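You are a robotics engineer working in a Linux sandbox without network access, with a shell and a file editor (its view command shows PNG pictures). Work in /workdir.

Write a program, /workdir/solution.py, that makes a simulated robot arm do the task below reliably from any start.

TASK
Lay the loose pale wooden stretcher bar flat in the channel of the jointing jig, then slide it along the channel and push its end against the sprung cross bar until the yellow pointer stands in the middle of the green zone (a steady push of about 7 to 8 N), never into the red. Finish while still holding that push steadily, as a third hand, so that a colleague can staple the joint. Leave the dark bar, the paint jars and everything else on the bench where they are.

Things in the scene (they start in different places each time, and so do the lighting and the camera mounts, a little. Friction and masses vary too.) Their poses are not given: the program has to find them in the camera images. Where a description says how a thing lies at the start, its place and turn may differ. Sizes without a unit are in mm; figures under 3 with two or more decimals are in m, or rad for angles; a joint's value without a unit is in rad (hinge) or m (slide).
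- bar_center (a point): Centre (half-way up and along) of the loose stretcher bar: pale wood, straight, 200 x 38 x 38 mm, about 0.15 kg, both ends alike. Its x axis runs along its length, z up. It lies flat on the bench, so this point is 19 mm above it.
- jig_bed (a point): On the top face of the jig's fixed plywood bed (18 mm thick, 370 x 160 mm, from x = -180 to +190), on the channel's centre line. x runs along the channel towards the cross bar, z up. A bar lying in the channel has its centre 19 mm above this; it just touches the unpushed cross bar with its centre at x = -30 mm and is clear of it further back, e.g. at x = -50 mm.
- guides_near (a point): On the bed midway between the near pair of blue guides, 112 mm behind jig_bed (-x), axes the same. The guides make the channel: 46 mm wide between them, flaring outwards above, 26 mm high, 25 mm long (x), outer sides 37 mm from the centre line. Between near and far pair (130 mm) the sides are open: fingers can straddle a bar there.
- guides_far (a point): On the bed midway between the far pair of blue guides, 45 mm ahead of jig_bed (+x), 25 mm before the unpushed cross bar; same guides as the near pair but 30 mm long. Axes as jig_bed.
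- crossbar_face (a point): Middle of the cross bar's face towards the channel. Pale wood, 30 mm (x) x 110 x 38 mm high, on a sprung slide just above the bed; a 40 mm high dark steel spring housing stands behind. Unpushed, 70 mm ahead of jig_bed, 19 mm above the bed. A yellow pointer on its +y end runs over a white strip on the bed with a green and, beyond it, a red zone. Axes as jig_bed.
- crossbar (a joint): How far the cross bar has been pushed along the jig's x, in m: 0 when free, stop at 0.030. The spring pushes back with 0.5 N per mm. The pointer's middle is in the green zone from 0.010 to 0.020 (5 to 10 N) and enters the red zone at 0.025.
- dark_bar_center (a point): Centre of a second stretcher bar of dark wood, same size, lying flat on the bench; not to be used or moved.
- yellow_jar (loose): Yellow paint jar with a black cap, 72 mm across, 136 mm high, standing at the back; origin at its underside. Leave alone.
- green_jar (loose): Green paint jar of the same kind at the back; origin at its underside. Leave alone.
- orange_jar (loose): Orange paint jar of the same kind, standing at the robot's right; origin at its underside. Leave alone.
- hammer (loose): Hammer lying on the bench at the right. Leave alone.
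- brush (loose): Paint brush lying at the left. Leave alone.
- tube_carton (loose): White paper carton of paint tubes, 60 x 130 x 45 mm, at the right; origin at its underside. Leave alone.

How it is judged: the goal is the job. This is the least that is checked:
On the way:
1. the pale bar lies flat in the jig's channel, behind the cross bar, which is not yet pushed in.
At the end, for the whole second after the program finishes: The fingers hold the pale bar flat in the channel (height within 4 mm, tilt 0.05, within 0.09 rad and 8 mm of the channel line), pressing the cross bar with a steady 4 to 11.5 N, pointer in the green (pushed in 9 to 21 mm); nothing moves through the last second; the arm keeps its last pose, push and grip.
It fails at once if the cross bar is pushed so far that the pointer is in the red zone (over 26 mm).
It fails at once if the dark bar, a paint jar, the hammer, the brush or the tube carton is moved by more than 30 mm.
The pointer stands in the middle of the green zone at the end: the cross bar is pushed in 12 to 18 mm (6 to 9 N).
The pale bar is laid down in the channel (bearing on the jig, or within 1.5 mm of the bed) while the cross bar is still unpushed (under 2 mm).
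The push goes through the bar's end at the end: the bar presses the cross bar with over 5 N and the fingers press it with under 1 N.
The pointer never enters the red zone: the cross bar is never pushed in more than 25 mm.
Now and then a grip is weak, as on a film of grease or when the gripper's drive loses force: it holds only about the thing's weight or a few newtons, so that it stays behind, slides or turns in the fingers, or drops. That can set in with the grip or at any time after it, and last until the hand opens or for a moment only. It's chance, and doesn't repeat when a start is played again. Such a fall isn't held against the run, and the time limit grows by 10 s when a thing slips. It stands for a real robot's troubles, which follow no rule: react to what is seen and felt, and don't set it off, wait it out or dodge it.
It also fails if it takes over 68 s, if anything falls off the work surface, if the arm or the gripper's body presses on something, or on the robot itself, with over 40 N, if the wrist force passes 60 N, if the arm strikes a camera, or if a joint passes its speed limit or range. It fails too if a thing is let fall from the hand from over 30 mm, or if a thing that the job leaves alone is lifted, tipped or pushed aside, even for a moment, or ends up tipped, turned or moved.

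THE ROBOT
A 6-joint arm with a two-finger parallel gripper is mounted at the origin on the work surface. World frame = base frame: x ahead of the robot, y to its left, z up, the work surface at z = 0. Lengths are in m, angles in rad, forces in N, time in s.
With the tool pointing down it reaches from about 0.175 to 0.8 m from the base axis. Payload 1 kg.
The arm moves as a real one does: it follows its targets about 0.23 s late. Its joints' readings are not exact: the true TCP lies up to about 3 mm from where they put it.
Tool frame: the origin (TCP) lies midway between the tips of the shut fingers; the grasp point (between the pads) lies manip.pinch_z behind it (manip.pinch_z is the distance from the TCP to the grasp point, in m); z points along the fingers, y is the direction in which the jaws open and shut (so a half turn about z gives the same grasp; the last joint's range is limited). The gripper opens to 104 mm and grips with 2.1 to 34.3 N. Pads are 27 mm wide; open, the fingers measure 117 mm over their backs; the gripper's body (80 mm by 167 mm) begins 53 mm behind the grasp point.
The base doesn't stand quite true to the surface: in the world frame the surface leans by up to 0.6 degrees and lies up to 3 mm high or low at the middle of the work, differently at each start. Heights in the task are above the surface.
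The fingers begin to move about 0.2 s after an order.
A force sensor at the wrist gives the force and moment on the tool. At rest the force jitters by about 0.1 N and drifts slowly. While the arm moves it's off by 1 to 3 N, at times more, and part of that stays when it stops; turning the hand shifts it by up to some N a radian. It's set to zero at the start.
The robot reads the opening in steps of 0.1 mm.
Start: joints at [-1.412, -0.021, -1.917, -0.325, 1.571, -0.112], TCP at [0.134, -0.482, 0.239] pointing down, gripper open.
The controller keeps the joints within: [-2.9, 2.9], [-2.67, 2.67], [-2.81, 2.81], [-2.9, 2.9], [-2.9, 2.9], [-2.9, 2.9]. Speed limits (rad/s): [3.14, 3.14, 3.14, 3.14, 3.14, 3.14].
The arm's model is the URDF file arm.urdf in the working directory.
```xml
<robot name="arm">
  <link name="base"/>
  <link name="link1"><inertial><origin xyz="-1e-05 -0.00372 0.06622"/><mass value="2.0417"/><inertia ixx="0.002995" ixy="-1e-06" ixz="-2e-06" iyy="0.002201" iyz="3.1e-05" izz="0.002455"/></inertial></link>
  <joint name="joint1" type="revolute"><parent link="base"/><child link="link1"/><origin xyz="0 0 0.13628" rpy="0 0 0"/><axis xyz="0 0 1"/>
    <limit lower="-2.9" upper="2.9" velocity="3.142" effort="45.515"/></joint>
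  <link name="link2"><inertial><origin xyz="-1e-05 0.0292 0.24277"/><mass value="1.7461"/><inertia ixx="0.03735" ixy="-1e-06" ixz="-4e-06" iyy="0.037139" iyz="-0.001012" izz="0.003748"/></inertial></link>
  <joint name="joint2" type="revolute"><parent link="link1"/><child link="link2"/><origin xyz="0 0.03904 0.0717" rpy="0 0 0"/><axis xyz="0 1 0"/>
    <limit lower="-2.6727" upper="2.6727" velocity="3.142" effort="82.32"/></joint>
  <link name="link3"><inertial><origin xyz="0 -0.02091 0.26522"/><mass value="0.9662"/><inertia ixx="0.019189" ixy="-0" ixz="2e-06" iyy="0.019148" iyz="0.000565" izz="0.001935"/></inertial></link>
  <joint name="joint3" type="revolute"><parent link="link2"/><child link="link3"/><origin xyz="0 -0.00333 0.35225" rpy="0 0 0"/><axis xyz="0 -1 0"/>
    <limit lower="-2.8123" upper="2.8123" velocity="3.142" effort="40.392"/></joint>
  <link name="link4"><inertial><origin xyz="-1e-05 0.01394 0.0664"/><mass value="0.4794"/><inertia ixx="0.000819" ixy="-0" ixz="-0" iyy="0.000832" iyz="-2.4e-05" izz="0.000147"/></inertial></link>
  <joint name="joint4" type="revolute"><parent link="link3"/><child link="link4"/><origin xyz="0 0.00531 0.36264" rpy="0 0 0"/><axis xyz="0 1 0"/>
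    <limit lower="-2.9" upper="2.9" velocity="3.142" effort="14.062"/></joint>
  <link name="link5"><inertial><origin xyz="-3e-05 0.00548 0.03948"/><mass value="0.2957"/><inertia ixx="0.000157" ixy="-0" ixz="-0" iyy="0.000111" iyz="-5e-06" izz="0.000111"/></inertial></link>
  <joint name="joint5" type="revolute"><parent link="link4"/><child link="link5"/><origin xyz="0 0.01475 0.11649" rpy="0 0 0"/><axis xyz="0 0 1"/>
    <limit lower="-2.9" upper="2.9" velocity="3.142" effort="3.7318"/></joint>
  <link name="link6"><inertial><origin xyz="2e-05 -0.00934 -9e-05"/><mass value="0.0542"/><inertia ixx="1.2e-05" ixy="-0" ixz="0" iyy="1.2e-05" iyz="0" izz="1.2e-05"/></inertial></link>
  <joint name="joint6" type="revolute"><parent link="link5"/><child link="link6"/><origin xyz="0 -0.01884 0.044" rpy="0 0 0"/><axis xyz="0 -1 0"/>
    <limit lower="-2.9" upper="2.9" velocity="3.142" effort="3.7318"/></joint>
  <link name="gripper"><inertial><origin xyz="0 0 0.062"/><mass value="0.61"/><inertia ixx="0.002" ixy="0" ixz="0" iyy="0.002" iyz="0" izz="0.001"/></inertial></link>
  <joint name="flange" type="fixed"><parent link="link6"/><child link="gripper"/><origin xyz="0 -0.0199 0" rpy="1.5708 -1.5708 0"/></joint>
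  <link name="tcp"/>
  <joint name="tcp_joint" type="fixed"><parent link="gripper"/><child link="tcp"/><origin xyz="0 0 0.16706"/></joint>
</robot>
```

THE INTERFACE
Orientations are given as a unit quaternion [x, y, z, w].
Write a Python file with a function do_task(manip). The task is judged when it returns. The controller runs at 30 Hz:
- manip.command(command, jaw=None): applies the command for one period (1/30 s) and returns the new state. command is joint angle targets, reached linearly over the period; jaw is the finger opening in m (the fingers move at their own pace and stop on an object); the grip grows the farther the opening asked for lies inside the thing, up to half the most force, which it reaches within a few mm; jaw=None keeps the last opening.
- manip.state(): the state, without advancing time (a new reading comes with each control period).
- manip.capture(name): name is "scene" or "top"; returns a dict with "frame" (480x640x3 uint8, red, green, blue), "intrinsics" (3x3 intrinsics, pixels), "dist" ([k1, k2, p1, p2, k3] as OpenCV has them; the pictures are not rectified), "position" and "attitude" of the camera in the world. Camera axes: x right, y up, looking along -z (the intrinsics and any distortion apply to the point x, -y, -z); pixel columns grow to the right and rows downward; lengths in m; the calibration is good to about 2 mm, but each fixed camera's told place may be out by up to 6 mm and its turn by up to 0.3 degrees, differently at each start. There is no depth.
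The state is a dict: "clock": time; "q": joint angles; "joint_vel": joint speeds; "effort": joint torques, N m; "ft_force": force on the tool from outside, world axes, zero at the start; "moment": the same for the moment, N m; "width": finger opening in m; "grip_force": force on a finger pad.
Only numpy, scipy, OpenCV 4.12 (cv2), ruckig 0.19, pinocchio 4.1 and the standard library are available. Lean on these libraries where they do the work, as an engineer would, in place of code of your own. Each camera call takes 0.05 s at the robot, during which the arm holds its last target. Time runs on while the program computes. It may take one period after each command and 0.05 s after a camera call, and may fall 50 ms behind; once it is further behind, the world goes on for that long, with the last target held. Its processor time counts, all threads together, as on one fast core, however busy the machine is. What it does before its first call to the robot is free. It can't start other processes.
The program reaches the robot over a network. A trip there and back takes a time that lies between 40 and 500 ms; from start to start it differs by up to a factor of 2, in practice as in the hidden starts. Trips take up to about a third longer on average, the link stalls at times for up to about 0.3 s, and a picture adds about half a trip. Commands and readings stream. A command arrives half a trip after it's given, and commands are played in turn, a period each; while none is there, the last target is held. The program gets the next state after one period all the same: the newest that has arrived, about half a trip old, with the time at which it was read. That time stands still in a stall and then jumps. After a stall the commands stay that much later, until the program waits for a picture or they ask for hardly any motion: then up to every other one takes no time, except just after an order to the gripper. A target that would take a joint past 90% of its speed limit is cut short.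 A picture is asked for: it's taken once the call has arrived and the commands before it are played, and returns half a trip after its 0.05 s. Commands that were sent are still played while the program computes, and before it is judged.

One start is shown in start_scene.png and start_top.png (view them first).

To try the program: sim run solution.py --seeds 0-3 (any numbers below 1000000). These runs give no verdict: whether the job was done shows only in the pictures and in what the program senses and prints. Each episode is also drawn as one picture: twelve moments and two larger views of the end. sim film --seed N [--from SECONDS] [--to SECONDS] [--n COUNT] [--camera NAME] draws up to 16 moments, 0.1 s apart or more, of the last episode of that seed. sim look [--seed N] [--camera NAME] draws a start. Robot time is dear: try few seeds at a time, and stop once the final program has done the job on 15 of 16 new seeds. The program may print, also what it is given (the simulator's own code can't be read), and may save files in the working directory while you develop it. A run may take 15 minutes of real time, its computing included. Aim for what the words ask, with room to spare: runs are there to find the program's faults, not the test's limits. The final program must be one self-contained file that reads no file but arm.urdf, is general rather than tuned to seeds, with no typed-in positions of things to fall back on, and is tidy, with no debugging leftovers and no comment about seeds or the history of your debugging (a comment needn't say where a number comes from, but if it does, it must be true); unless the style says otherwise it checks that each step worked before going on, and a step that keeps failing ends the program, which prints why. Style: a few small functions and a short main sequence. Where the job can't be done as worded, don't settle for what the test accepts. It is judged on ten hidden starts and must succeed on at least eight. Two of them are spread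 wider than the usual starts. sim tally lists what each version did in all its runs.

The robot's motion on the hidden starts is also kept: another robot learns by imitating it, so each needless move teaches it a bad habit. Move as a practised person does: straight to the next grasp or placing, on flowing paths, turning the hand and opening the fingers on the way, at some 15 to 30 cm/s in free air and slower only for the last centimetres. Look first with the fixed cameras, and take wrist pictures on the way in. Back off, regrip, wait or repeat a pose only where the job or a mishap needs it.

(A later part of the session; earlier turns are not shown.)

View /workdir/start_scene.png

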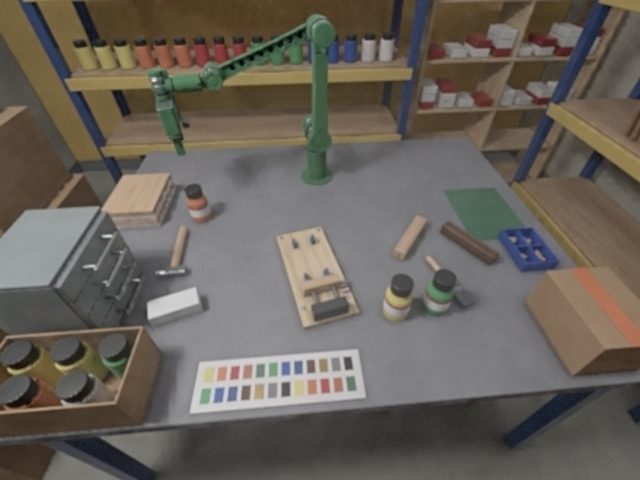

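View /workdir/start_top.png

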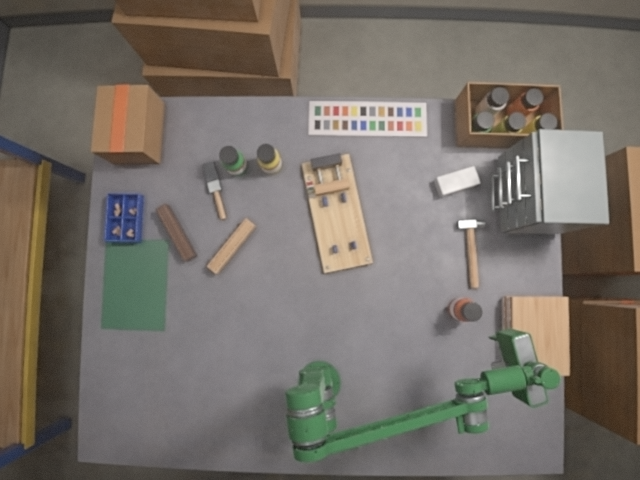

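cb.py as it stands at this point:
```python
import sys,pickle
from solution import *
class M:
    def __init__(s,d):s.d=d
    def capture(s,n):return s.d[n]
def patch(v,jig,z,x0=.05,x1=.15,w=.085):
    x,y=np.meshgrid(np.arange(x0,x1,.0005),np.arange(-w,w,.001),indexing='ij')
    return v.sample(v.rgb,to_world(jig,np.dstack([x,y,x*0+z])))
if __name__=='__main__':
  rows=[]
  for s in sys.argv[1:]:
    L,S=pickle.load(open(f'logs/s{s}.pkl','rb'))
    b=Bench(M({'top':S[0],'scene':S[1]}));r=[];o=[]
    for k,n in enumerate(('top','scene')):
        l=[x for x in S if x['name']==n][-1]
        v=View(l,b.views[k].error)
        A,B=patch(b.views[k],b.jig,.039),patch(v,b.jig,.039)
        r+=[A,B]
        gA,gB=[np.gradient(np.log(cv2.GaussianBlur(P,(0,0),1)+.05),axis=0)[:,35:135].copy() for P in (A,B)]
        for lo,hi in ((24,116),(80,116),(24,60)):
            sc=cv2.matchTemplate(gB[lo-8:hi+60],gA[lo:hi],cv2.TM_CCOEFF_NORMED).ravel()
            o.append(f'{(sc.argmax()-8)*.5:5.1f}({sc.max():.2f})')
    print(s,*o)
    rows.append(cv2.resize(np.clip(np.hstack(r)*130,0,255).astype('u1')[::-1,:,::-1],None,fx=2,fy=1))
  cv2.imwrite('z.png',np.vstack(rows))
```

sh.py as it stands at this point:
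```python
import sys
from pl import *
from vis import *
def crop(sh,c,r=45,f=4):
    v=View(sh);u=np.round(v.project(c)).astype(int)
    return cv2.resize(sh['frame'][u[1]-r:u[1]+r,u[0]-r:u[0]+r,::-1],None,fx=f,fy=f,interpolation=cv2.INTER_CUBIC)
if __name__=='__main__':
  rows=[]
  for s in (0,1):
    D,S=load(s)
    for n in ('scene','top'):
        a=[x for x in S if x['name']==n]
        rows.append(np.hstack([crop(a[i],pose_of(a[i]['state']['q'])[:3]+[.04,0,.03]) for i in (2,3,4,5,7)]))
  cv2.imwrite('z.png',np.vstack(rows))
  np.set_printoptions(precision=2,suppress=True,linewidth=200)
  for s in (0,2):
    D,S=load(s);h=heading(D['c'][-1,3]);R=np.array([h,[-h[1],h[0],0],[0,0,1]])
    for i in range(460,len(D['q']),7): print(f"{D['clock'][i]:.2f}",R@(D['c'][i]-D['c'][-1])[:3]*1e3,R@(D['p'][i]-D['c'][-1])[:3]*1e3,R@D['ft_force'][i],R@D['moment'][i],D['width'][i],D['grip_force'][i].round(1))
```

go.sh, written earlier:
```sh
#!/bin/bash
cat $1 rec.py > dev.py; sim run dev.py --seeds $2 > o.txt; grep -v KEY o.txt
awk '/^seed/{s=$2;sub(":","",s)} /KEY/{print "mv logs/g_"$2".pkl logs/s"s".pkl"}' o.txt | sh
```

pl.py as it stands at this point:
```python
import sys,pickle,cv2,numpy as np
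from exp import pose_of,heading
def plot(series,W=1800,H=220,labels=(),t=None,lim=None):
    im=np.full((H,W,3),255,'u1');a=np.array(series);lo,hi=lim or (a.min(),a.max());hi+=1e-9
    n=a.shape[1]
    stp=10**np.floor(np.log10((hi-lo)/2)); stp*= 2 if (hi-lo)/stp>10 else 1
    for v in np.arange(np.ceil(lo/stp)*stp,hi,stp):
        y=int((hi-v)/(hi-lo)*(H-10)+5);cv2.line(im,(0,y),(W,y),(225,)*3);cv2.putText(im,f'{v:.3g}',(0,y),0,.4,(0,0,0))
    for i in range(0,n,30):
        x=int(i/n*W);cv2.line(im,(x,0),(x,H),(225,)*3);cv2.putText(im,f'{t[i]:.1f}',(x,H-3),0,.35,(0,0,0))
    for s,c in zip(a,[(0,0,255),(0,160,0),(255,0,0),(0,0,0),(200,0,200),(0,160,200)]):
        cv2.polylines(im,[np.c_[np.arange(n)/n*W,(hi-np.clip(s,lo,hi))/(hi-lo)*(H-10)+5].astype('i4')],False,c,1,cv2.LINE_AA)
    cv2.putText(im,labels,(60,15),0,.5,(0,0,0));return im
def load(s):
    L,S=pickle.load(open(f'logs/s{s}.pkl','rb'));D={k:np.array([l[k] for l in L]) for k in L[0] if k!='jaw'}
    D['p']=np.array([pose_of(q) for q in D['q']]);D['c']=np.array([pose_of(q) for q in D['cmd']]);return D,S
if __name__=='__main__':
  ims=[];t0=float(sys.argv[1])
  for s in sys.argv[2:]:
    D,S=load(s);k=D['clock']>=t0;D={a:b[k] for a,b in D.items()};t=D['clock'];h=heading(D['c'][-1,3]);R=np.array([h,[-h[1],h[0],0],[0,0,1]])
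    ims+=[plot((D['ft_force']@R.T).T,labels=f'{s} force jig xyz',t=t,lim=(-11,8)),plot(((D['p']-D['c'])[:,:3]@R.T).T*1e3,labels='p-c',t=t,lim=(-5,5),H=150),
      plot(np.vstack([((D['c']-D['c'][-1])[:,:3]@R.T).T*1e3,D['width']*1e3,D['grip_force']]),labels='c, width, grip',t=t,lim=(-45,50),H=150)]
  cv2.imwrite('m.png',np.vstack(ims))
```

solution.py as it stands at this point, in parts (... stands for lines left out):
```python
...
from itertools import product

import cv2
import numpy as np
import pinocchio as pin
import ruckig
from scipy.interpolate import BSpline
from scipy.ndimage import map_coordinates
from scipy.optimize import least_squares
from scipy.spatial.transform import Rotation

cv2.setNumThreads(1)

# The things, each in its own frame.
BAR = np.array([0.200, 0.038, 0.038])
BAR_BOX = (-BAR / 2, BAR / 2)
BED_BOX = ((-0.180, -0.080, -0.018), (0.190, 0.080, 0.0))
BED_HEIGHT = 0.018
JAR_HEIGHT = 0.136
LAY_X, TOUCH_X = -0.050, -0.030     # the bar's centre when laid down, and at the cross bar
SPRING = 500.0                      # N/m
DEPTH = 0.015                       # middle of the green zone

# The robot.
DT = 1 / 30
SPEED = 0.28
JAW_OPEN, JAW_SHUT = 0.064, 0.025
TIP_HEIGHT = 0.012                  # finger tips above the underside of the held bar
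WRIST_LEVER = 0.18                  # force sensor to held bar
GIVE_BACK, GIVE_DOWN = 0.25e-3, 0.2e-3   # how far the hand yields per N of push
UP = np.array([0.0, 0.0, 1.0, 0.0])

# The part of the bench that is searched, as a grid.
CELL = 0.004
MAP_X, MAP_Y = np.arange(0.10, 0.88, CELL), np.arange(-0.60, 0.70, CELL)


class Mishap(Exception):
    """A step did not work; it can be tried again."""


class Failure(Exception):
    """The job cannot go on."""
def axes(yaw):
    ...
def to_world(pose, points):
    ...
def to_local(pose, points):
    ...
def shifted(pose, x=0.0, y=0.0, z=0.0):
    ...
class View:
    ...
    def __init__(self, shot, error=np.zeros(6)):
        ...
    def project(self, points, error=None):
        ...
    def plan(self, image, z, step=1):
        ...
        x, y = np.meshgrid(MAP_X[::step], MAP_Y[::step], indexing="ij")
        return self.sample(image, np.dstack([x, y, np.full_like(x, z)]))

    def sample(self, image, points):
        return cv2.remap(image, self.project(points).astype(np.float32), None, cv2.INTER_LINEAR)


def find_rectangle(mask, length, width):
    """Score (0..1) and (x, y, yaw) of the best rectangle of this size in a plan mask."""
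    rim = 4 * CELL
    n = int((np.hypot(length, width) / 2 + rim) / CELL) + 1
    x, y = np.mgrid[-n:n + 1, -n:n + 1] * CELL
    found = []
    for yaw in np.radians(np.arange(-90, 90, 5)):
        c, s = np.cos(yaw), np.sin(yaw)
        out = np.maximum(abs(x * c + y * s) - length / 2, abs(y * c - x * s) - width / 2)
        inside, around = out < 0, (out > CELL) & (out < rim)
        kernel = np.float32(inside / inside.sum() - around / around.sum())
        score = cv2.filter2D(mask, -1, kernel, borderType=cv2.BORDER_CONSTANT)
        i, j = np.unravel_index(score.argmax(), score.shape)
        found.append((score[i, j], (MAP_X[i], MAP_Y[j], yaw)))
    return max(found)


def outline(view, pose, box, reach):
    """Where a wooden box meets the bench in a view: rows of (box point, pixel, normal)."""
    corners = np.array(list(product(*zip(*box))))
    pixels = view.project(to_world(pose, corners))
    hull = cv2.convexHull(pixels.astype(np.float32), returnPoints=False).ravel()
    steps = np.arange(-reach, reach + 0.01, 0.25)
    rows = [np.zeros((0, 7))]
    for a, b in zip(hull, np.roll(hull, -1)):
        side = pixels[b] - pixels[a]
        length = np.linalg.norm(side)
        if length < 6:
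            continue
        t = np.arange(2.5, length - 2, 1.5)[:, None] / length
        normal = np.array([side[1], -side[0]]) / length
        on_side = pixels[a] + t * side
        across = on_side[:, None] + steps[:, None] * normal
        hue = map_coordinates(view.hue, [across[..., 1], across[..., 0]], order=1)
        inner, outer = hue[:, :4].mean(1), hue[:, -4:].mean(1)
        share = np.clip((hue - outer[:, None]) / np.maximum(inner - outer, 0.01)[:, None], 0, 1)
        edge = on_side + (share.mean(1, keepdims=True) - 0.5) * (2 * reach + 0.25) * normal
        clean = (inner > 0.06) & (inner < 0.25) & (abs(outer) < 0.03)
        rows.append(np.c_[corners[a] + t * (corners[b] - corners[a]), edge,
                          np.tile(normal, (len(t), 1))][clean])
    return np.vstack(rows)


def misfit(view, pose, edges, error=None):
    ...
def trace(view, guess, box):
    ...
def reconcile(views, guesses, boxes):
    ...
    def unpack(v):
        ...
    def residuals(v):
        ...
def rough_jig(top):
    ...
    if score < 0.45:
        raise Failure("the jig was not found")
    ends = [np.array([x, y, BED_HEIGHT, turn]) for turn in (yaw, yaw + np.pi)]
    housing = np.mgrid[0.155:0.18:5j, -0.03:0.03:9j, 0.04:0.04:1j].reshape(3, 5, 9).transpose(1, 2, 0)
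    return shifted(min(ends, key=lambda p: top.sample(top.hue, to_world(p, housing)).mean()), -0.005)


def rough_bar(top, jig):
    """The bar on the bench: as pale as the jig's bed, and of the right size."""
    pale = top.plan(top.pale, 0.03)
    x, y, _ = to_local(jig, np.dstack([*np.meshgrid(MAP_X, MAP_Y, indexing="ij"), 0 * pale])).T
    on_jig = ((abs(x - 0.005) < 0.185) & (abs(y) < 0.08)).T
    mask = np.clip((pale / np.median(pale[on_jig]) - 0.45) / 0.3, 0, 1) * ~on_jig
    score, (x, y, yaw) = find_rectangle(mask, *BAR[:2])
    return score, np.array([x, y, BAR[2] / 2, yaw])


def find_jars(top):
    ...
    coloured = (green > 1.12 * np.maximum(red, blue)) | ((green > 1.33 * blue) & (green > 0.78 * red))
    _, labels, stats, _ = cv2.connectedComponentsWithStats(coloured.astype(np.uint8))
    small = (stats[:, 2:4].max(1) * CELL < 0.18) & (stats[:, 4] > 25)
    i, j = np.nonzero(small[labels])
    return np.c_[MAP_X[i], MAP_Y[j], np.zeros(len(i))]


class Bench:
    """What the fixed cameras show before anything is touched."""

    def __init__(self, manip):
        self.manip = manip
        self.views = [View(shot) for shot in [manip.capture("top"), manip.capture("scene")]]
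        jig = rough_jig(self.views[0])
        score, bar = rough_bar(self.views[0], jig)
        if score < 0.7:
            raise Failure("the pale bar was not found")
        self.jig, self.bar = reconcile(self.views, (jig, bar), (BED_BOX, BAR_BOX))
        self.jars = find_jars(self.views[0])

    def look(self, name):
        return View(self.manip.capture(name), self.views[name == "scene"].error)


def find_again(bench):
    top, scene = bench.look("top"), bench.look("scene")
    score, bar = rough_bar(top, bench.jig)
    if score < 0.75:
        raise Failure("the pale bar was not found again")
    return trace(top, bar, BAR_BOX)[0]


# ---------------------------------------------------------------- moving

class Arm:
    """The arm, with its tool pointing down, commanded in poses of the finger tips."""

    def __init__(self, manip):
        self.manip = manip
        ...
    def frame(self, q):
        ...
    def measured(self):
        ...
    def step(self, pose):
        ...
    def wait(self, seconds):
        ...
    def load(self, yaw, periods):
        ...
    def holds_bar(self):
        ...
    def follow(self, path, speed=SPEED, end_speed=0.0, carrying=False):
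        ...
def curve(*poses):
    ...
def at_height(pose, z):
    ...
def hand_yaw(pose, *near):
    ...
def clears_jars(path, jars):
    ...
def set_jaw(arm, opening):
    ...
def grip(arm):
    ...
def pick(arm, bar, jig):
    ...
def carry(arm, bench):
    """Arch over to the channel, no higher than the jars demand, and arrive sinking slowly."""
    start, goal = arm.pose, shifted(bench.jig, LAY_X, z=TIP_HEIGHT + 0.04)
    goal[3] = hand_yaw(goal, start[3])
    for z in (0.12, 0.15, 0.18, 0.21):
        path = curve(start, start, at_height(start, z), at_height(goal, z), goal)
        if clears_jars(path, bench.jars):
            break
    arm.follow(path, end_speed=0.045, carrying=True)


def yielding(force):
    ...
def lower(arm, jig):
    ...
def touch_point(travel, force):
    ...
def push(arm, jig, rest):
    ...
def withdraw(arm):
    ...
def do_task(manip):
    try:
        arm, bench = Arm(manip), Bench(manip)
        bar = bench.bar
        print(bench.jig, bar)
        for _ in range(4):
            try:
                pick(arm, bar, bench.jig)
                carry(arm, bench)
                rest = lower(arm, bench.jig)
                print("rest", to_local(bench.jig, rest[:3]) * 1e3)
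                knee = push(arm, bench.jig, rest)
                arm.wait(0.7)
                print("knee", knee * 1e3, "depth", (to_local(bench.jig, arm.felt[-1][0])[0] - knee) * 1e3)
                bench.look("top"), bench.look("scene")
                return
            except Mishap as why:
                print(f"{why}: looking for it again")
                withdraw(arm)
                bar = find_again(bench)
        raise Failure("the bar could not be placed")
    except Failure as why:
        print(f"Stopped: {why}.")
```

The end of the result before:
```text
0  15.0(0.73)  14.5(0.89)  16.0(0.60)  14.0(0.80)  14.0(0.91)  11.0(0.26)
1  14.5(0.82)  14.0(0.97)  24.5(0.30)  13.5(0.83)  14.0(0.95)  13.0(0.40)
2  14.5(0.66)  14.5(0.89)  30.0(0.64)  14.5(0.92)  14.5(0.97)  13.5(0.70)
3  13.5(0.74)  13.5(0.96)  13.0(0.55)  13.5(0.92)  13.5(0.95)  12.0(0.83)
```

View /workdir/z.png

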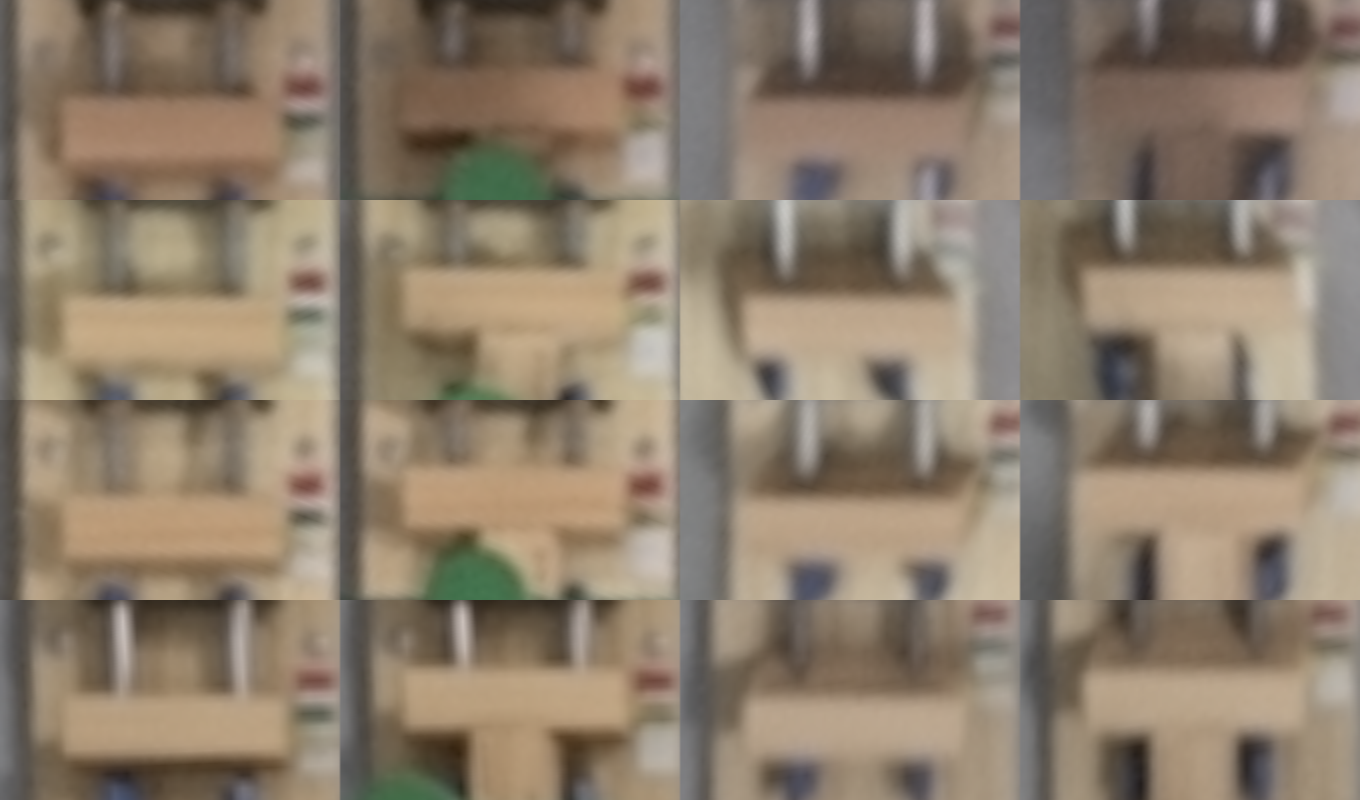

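```bash
cd /workdir; python3 - <<'E'
s=open('solution.py').read()
a=s.index("def rough_bar("); b=s.index("class Bench")
s=s[:a]+'''def covers(pose, box, margin=0.0):
    """Mask of the bench grid under a box."""
    local = to_local(pose, np.dstack([*GRID, GRID[0] * 0]))[..., :2]
    return ((local > np.subtract(box[0][:2], margin)) & (local < np.add(box[1][:2], margin))).all(-1)


def rough_bar(top, jig):
    """The bar on the bench: as pale as the jig's bed, and of the right size."""
    pale, on_jig = top.plan(top.pale, 0.03), covers(jig, BED_BOX)
    mask = np.clip((pale / np.median(pale[on_jig]) - 0.45) / 0.3, 0, 1) * ~on_jig
    score, (x, y, yaw) = find_rectangle(mask, *BAR[:2])
    return score, np.array([x, y, BAR[2] / 2, yaw])


def find_jars(top, jig, bar):
    """Bench points under the small yellow or green things, among them the jars."""
    red, green, blue = cv2.split(top.plan(top.rgb, 0.08))
    coloured = (green > 1.12 * np.maximum(red, blue)) | ((green > 1.33 * blue) & (green > 0.78 * red))
    coloured &= ~covers(jig, BED_BOX, 0.01) & ~covers(bar, BAR_BOX, 0.015)
    _, labels, stats, _ = cv2.connectedComponentsWithStats(coloured.astype(np.uint8))
    small = (stats[:, 2:4].max(1) * CELL < 0.18) & (stats[:, 4] > 25)
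    return np.dstack([*GRID, GRID[0] * 0])[small[labels]]


def crossbar_slope(view, jig):
    """Change of colour along the jig, over the stroke of the cross bar's rear edge (0.5 mm rows)."""
    x, y = np.mgrid[0.086:0.138:0.0005, -0.05:0.05:0.001]
    strip = view.sample(view.rgb, to_world(jig, np.dstack([x, y, np.full_like(x, 0.039)])))
    return np.gradient(np.log(cv2.GaussianBlur(strip, (0, 0), 1) + 0.05), axis=0)


'''+s[b:]
s=s.replace("self.jars = find_jars(self.views[0])","self.jars = find_jars(self.views[0], self.jig, self.bar)")
s=s.replace('''np.arange(-0.60, 0.70, CELL)
''','''np.arange(-0.60, 0.70, CELL)
GRID = np.meshgrid(MAP_X, MAP_Y, indexing="ij")
''')
s=s.replace('''    def look(self, name):
        return View(self.manip.capture(name), self.views[name == "scene"].error)
''','''    def look(self):
        shots = [self.manip.capture(name) for name in CAMERAS]
        return [View(shot, first.error) for shot, first in zip(shots, self.views)]

    def pushed_in(self):
        """How far the cross bar, and so its pointer, has moved since the first pictures."""
        match = np.mean([cv2.matchTemplate(crossbar_slope(now, self.jig), crossbar_slope(first, self.jig)[8:44],
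                                           cv2.TM_CCOEFF_NORMED) for now, first in zip(self.look(), self.views)], axis=0)
        print("match", match.max())
        return (match.argmax() - 8) * 0.0005 if match.max() > 0.5 else None
''')
s=s.replace('''[manip.capture("top"), manip.capture("scene")]''','''[manip.capture(name) for name in CAMERAS]''')
s=s.replace('''DT = 1 / 30
''','''CAMERAS = ("top", "scene")
DT = 1 / 30
''')
s=s.replace('bench.look("top"), bench.look("scene")\n    score','bench.look()\n    score')
s=s.replace("0.25e-3, 0.2e-3","0.33e-3, 0.2e-3")
s=s.replace("(0.12, 0.15, 0.18, 0.21)","(0.11, 0.14, 0.17, 0.20)")
s=s.replace('''                bench.look("top"), bench.look("scene")
''','''                print("seen", bench.pushed_in())
''')
open('solution.py','w').write(s)
E
cat > inj_drop.py <<'E'

_cmd=_Rec.command
_ys=[0.02,0.04,0.06,0.085,0.11]
def _c(s,q,jaw=None):
    if not hasattr(s,'b'):
        s.b=None; s.n=0; s.done=False
        s.y=_ys[int(abs(s.shots[0]['position'][0])*1e7)%len(_ys)]
    if jaw==JAW_SHUT and not s.done:
        pin.framesForwardKinematics(_m,_d,np.array(s.log[-1]['q'])); p=_d.oMf[_m.getFrameId('tcp')].translation
        pin.framesForwardKinematics(_m,_d,np.array(q)); p=_d.oMf[_m.getFrameId('tcp')].translation
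        if to_local(_B[0].jig,p)[1]<s.y+.015 and p[2]>.05: s.done=True; s.n=6; print('DROP',s.y,s.log[-1]['clock'])
    if s.n>0: s.n-=1; jaw=.041
    return _cmd(s,q,jaw)
_Rec.command=_c
_m=pin.buildModelFromUrdf('arm.urdf');_d=_m.createData();_B=[]
_i=Bench.__init__
def _init(s,m): _i(s,m); _B.append(s)
Bench.__init__=_init
E
sed -i 's/cat $1 rec.py >/cat $1 rec.py $3 >/' go.sh; ./go.sh solution.py 4-11 inj_drop.py | grep -v peaks
cat > vd.py <<'E'
import sys,pickle
from cb import *
from sh import crop
rows=[]
for s in sys.argv[1:]:
    L,S=pickle.load(open(f'logs/s{s}.pkl','rb'));b=Bench(M({'top':S[0],'scene':S[1]}))
    rows.append(np.hstack([crop(x,to_world(b.jig,[-.03,.04,0]),56,4) for x in S[2:4]]))
if len(rows)%2: rows.append(rows[0]*0)
cv2.imwrite('z.png',np.vstack([np.hstack(rows[i:i+2]) for i in range(0,len(rows),2)]))
E
python3 vd.py 4 5 6 7 8 9 10 11
```

View /workdir/z.png

```text
seed 4: stopped at 13.63 s: the force at the wrist passed 60 N (13.63 s, 0.62 s of it while the program computed)
  printed:
    [ 0.5649736  -0.05560089  0.01816897 -0.33669084] [0.47787564 0.29049584 0.02162986 1.01390885]
    DROP 0.11 7.2583
    the bar slipped out of the fingers: looking for it again
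seed 5: ran (22.65 s, 0.63 s of it while the program computed)
  printed:
    [ 0.5513444  -0.16040809  0.01590532 -0.16991348] [ 0.42381126  0.26063767  0.02056287 -0.20110685]
    DROP 0.11 6.9583
    the bar slipped out of the fingers: looking for it again
    rest [-50.           0.06481381  13.96011079]
    knee -29.07598491619482 depth 15.253672082387457
    match 0.8942815
    seen 0.015
seed 6: ran (23.78 s, 0.64 s of it while the program computed)
  printed:
    [ 0.52109251 -0.17646766  0.01761447 -0.09853028] [ 0.49599261  0.26576487  0.02030225 -0.38832108]
    DROP 0.085 7.4
    the bar slipped out of the fingers: looking for it again
    rest [-50.           0.05867571  13.52775276]
    knee -29.142234935263517 depth 15.132882331461454
    match 0.91458726
    seen 0.0145
seed 7: ran (24.31 s, 0.63 s of it while the program computed)
  printed:
    [ 0.56262214 -0.18008251  0.01749543 -0.21828598] [0.42972875 0.38369148 0.02108962 1.25962453]
    DROP 0.085 8.425
    the bar slipped out of the fingers: looking for it again
    rest [-5.00000000e+01  1.34668986e-02  1.26217537e+01]
    knee -29.019151164864457 depth 15.085627211264462
    match 0.78954065
    seen 0.014
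seed 8: ran (29.85 s, 1.15 s of it while the program computed)
  printed:
    [ 0.57304952 -0.13473327  0.01796377  0.22683515] [0.52449623 0.19082701 0.01969795 1.4528565 ]
    DROP 0.11 6.975
    the bar slipped out of the fingers: looking for it again
    the fingers have no firm grip on the bar: looking for it again
    the fingers have no firm grip on the bar: looking for it again
    the fingers have no firm grip on the bar: looking for it again
    Stopped: the bar could not be placed.
seed 9: ran (13.01 s, 0.57 s of it while the program computed)
  printed:
    [ 0.51385511 -0.23332266  0.01836652  0.22520061] [ 0.43654072  0.31215414  0.02212335 -0.86223166]
    DROP 0.02 8.0333
    the bar slipped out of the fingers: looking for it again
    Stopped: the pale bar was not found again.
seed 10: ran (13.37 s, 0.57 s of it while the program computed)
  printed:
    [ 0.53193388 -0.13867367  0.01758887 -0.28057544] [0.47041548 0.37006433 0.02162147 0.75809817]
    DROP 0.06 8.2
    the bar slipped out of the fingers: looking for it again
    Stopped: the pale bar was not found again.
seed 11: ran (22.94 s, 0.57 s of it while the program computed)
  printed:
    [ 0.49604252 -0.22565889  0.01705499 -0.37461734] [ 0.5676396   0.25282328  0.01963743 -1.32954638]
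    DROP 0.06 7.5333
    the bar slipped out of the fingers: looking for it again
    rest [-5.00000000e+01  1.14945245e-02  1.42896746e+01]
    knee -29.493721951909205 depth 14.99202196136474
    match 0.904728
    seen 0.014
seed 4 drawn, picture: /workdir/pics/film_45_4.png
seed 5 drawn, picture: /workdir/pics/film_45_5.png
seed 6 drawn, picture: /workdir/pics/film_45_6.png
seed 7 drawn, picture: /workdir/pics/film_45_7.png
seed 8 drawn, picture: /workdir/pics/film_45_8.png
seed 9 drawn, picture: /workdir/pics/film_45_9.png
seed 10 drawn, picture: /workdir/pics/film_45_10.png
seed 11 drawn, picture: /workdir/pics/film_45_11.png
8 run
```

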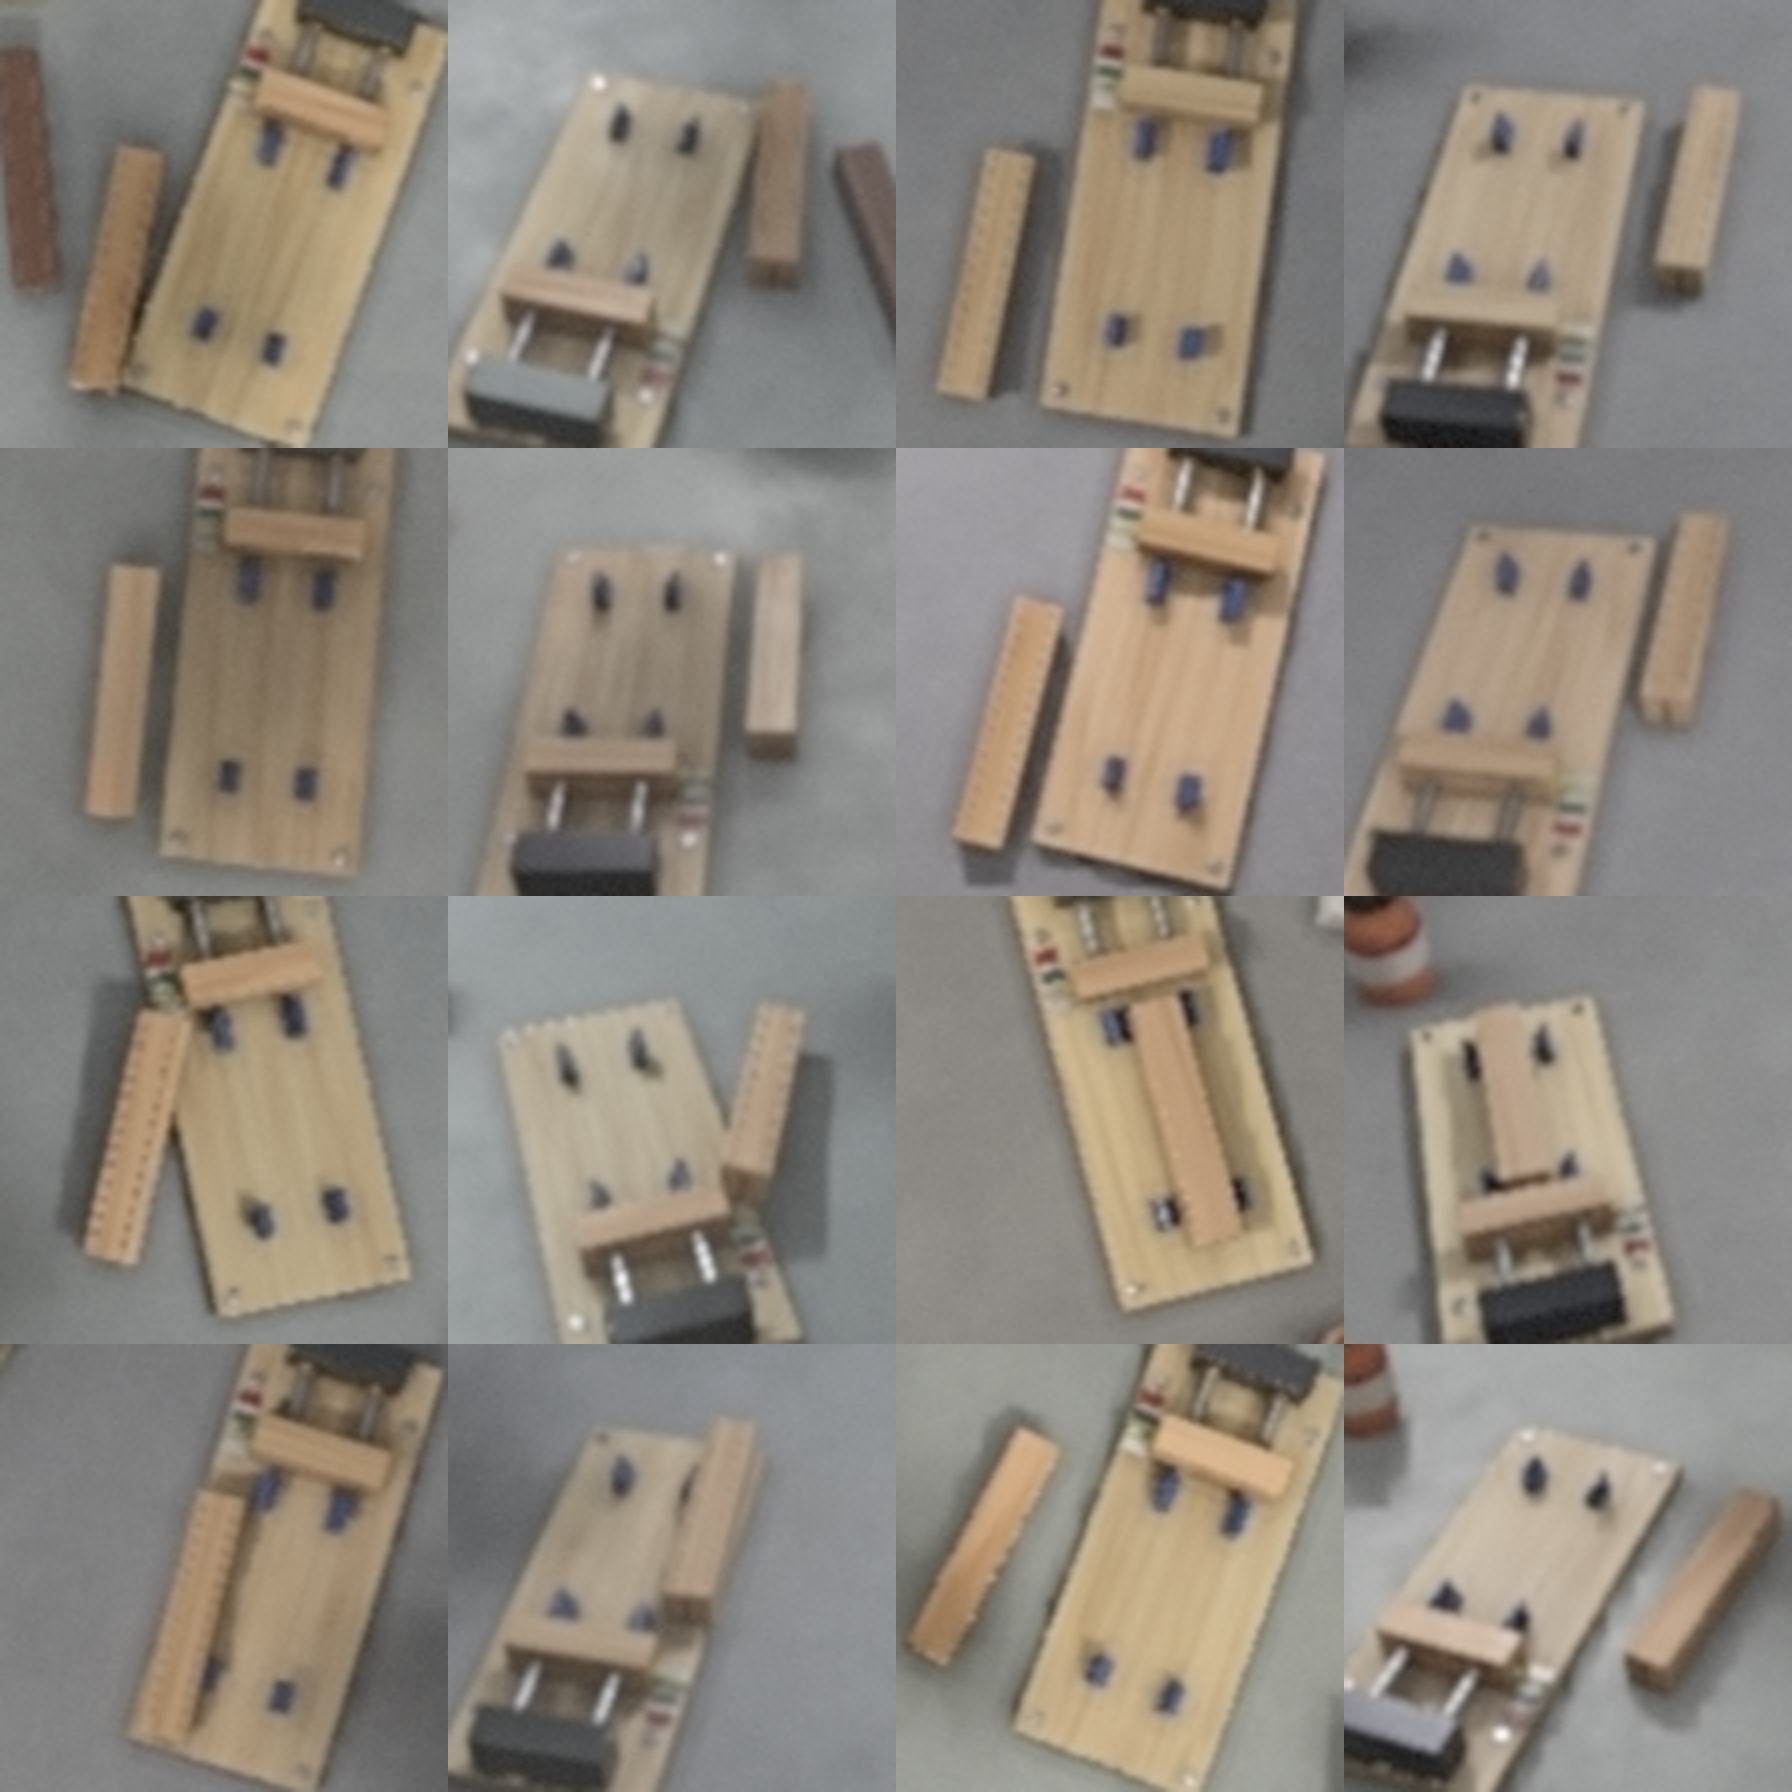

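```bash
cd /workdir; mkdir -p drops; for s in 3 4 5 6 7 8 9 10 11; do cp logs/s$s.pkl drops/a$s.pkl; done
python3 - <<'E'
s=open('solution.py').read()
a=s.index("def find_rectangle("); b=s.index("def outline(")
s=s[:a]+'''def find_rectangle(image, length, width, hollow=False):
    """Score and (x, y, yaw) of the best filled, or outlined, rectangle of this size in a plan."""
    rim = 4 * CELL
    n = int((np.hypot(length, width) / 2 + rim) / CELL) + 1
    x, y = np.mgrid[-n:n + 1, -n:n + 1] * CELL
    found = []
    for yaw in np.radians(np.arange(-90, 90, 5)):
        c, s = np.cos(yaw), np.sin(yaw)
        out = np.maximum(abs(x * c + y * s) - length / 2, abs(y * c - x * s) - width / 2)
        on, off = (abs(out) < 1.5 * CELL if hollow else out < 0), (out > CELL) & (out < rim)
        kernel = np.float32(on / on.sum() - (0 if hollow else off / off.sum()))
        score = cv2.filter2D(image, -1, kernel, borderType=cv2.BORDER_CONSTANT)
        i, j = np.unravel_index(score.argmax(), score.shape)
        found.append((score[i, j], (MAP_X[i], MAP_Y[j], yaw)))
    return max(found)


'''+s[b:]
a=s.index("def find_again("); b=s.index("# ---------------------------------------------------------------- moving")
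s=s[:a]+'''def new_edges(now, first):
    """Strength (0..1) of the edges on wood that were not in the first picture, for 12 directions."""
    turns = np.arange(12) * np.pi / 12
    weights = np.float32([np.cos(turns) ** 2, np.sin(2 * turns), np.sin(turns) ** 2])
    strength = []
    for view in (now, first):
        dv, du = np.gradient(np.log(view.rgb + 0.1), axis=(0, 1))
        tensor = np.dstack([(du * du).sum(2), (du * dv).sum(2), (dv * dv).sum(2)])
        strength.append(np.sqrt(abs(tensor @ weights)))
    wood = cv2.dilate(np.float32(now.hue > 0.07), np.ones((3, 3)))
    fresh = np.maximum(strength[0] - strength[1] - 0.02, 0)
    return cv2.GaussianBlur(np.tanh(fresh / 0.15) * wood[..., None], (0, 0), 0.7)


def edge_support(view, edges, centres, turns):
    """For many bar poses, the mean strength of the picture's edges along the bar's visible ones."""
    signs = np.array(list(product((-1, 1), repeat=3)))
    a, b = np.nonzero(np.triu((signs[:, None] != signs).sum(2) == 1))
    pixels = view.project(centres[:, None] + (signs * BAR / 2) @ turns.transpose(0, 2, 1))
    eye = np.einsum("ni,nij->nj", view.shot["position"] - centres, turns)
    visible = ((signs[a] + signs[b]) / 2 * eye[:, None] > BAR / 2).any(2)
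    side = pixels[:, b] - pixels[:, a]
    on_side = pixels[:, a, None] + side[:, :, None] * np.linspace(0.05, 0.95, 10)[:, None]
    direction = np.round(np.arctan2(side[..., 0], -side[..., 1]) / np.pi * 12) % 12
    where = np.broadcast_arrays(on_side[..., 1], on_side[..., 0], direction[..., None])
    weight = visible * np.sqrt(np.linalg.norm(side, axis=2))
    return (map_coordinates(edges, where, order=1).mean(2) * weight).sum(1) / weight.sum(1)


def find_fallen_bar(bench):
    """Pose of the bar wherever it has come to lie, on the jig or aslant too, and its slope."""
    views = bench.look()
    edges = [new_edges(now, first) for now, first in zip(views, bench.views)]
    _, (x, y, yaw) = find_rectangle(views[0].plan(edges[0].max(2), 0.045), *BAR[:2], hollow=True)

    def cost(v):
        turns = Rotation.from_euler("ZYX", v[3:].T).as_matrix()
        return -sum(edge_support(view, e, v[:3].T, turns) for view, e in zip(views, edges)) / 2

    middle, spread = np.array([x, y, 0.042, yaw, 0, 0]), np.array([0.04, 0.03, 0.028, 0.15, 0.3, 0.6])
    spread[:2] = 0.035
    fit = differential_evolution(cost, np.c_[middle - spread, middle + spread], popsize=20, maxiter=90, tol=0.003,
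                                 vectorized=True, updating="deferred", polish=False, rng=0)
    return fit, edges, views


'''+s[b:]
s=s.replace("import least_squares","import differential_evolution, least_squares")
open('solution.py','w').write(s)
E
cat > tf.py <<'E'
import sys,pickle,time,glob
from cb import *
np.set_printoptions(precision=1,suppress=True,linewidth=200)
rows=[]
for f in sys.argv[1:]:
    L,S=pickle.load(open(f,'rb'));m=M({'top':S[0],'scene':S[1]});b=Bench(m);m.d={'top':S[2],'scene':S[3]}
    t=time.process_time();fit,edges,views=find_fallen_bar(b);v=fit.x
    print(f,f'{time.process_time()-t:.2f} {fit.fun:.2f}',fit.nit,to_local(b.jig,v[:3])*1e3,np.degrees(v[3:]-[b.jig[3],0,0]))
    C=v[:3]+np.array(list(product((-1,1),repeat=3)))*BAR/2@Rotation.from_euler('ZYX',v[3:]).as_matrix().T
    r=[]
    for view,e in zip(views,edges):
        u=np.round(view.project(v[:3])).astype(int)-45
        for im in (view.shot['frame'][...,::-1],cv2.cvtColor((e.max(2)*255).astype('u1'),8)):
            im=cv2.resize(im[u[1]:u[1]+90,u[0]:u[0]+90],None,fx=2.5,fy=2.5,interpolation=cv2.INTER_CUBIC)
            for p in view.project(C): cv2.circle(im,tuple(np.round((p-u+.5)*2.5-.5).astype(int)),1,(0,0,255),-1)
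            r.append(im)
    rows.append(np.hstack(r))
if len(rows)%2: rows.append(rows[0]*0)
cv2.imwrite('z.png',np.vstack([np.hstack(rows[i:i+2]) for i in range(0,len(rows),2)]))
E
OMP_NUM_THREADS=1 OPENBLAS_NUM_THREADS=1 python3 tf.py drops/a*.pkl; python3 -c "import scipy;print(scipy.__version__)"
```

View /workdir/z.png

```text
drops/a10.pkl 0.50 -0.36 54 [-72.   58.7  16.5] [ 3.4 -1.4 -2. ]
drops/a11.pkl 0.41 -0.60 35 [-50.  154.5  -0.6] [-6.5 -1.   2.5]
drops/a3.pkl 0.45 -0.06 52 [ 58.5 553.9  -0.8] [66.8 -2.8 -4.3]
drops/a4.pkl 0.41 -0.43 42 [-93.7 113.1  -0.3] [ 8.5 -1.   3.9]
drops/a5.pkl 0.41 -0.62 44 [-81.8 140.7  -1. ] [-2.7 -3.2 -2.1]
drops/a6.pkl 0.43 -0.50 48 [-53.1 121.5   0.2] [ 0.5 -1.3 -3. ]
drops/a7.pkl 0.39 -0.53 36 [-90.2 120.5   9.3] [-0.2 -4.2 -3.3]
drops/a8.pkl 0.36 -0.53 37 [-24.2 116.2  10.9] [-23.8  -5.2   0.8]
drops/a9.pkl 0.46 -0.43 53 [-42.2  -5.7  17. ] [  3.3 -17.1 -13.7]
1.16.1
```

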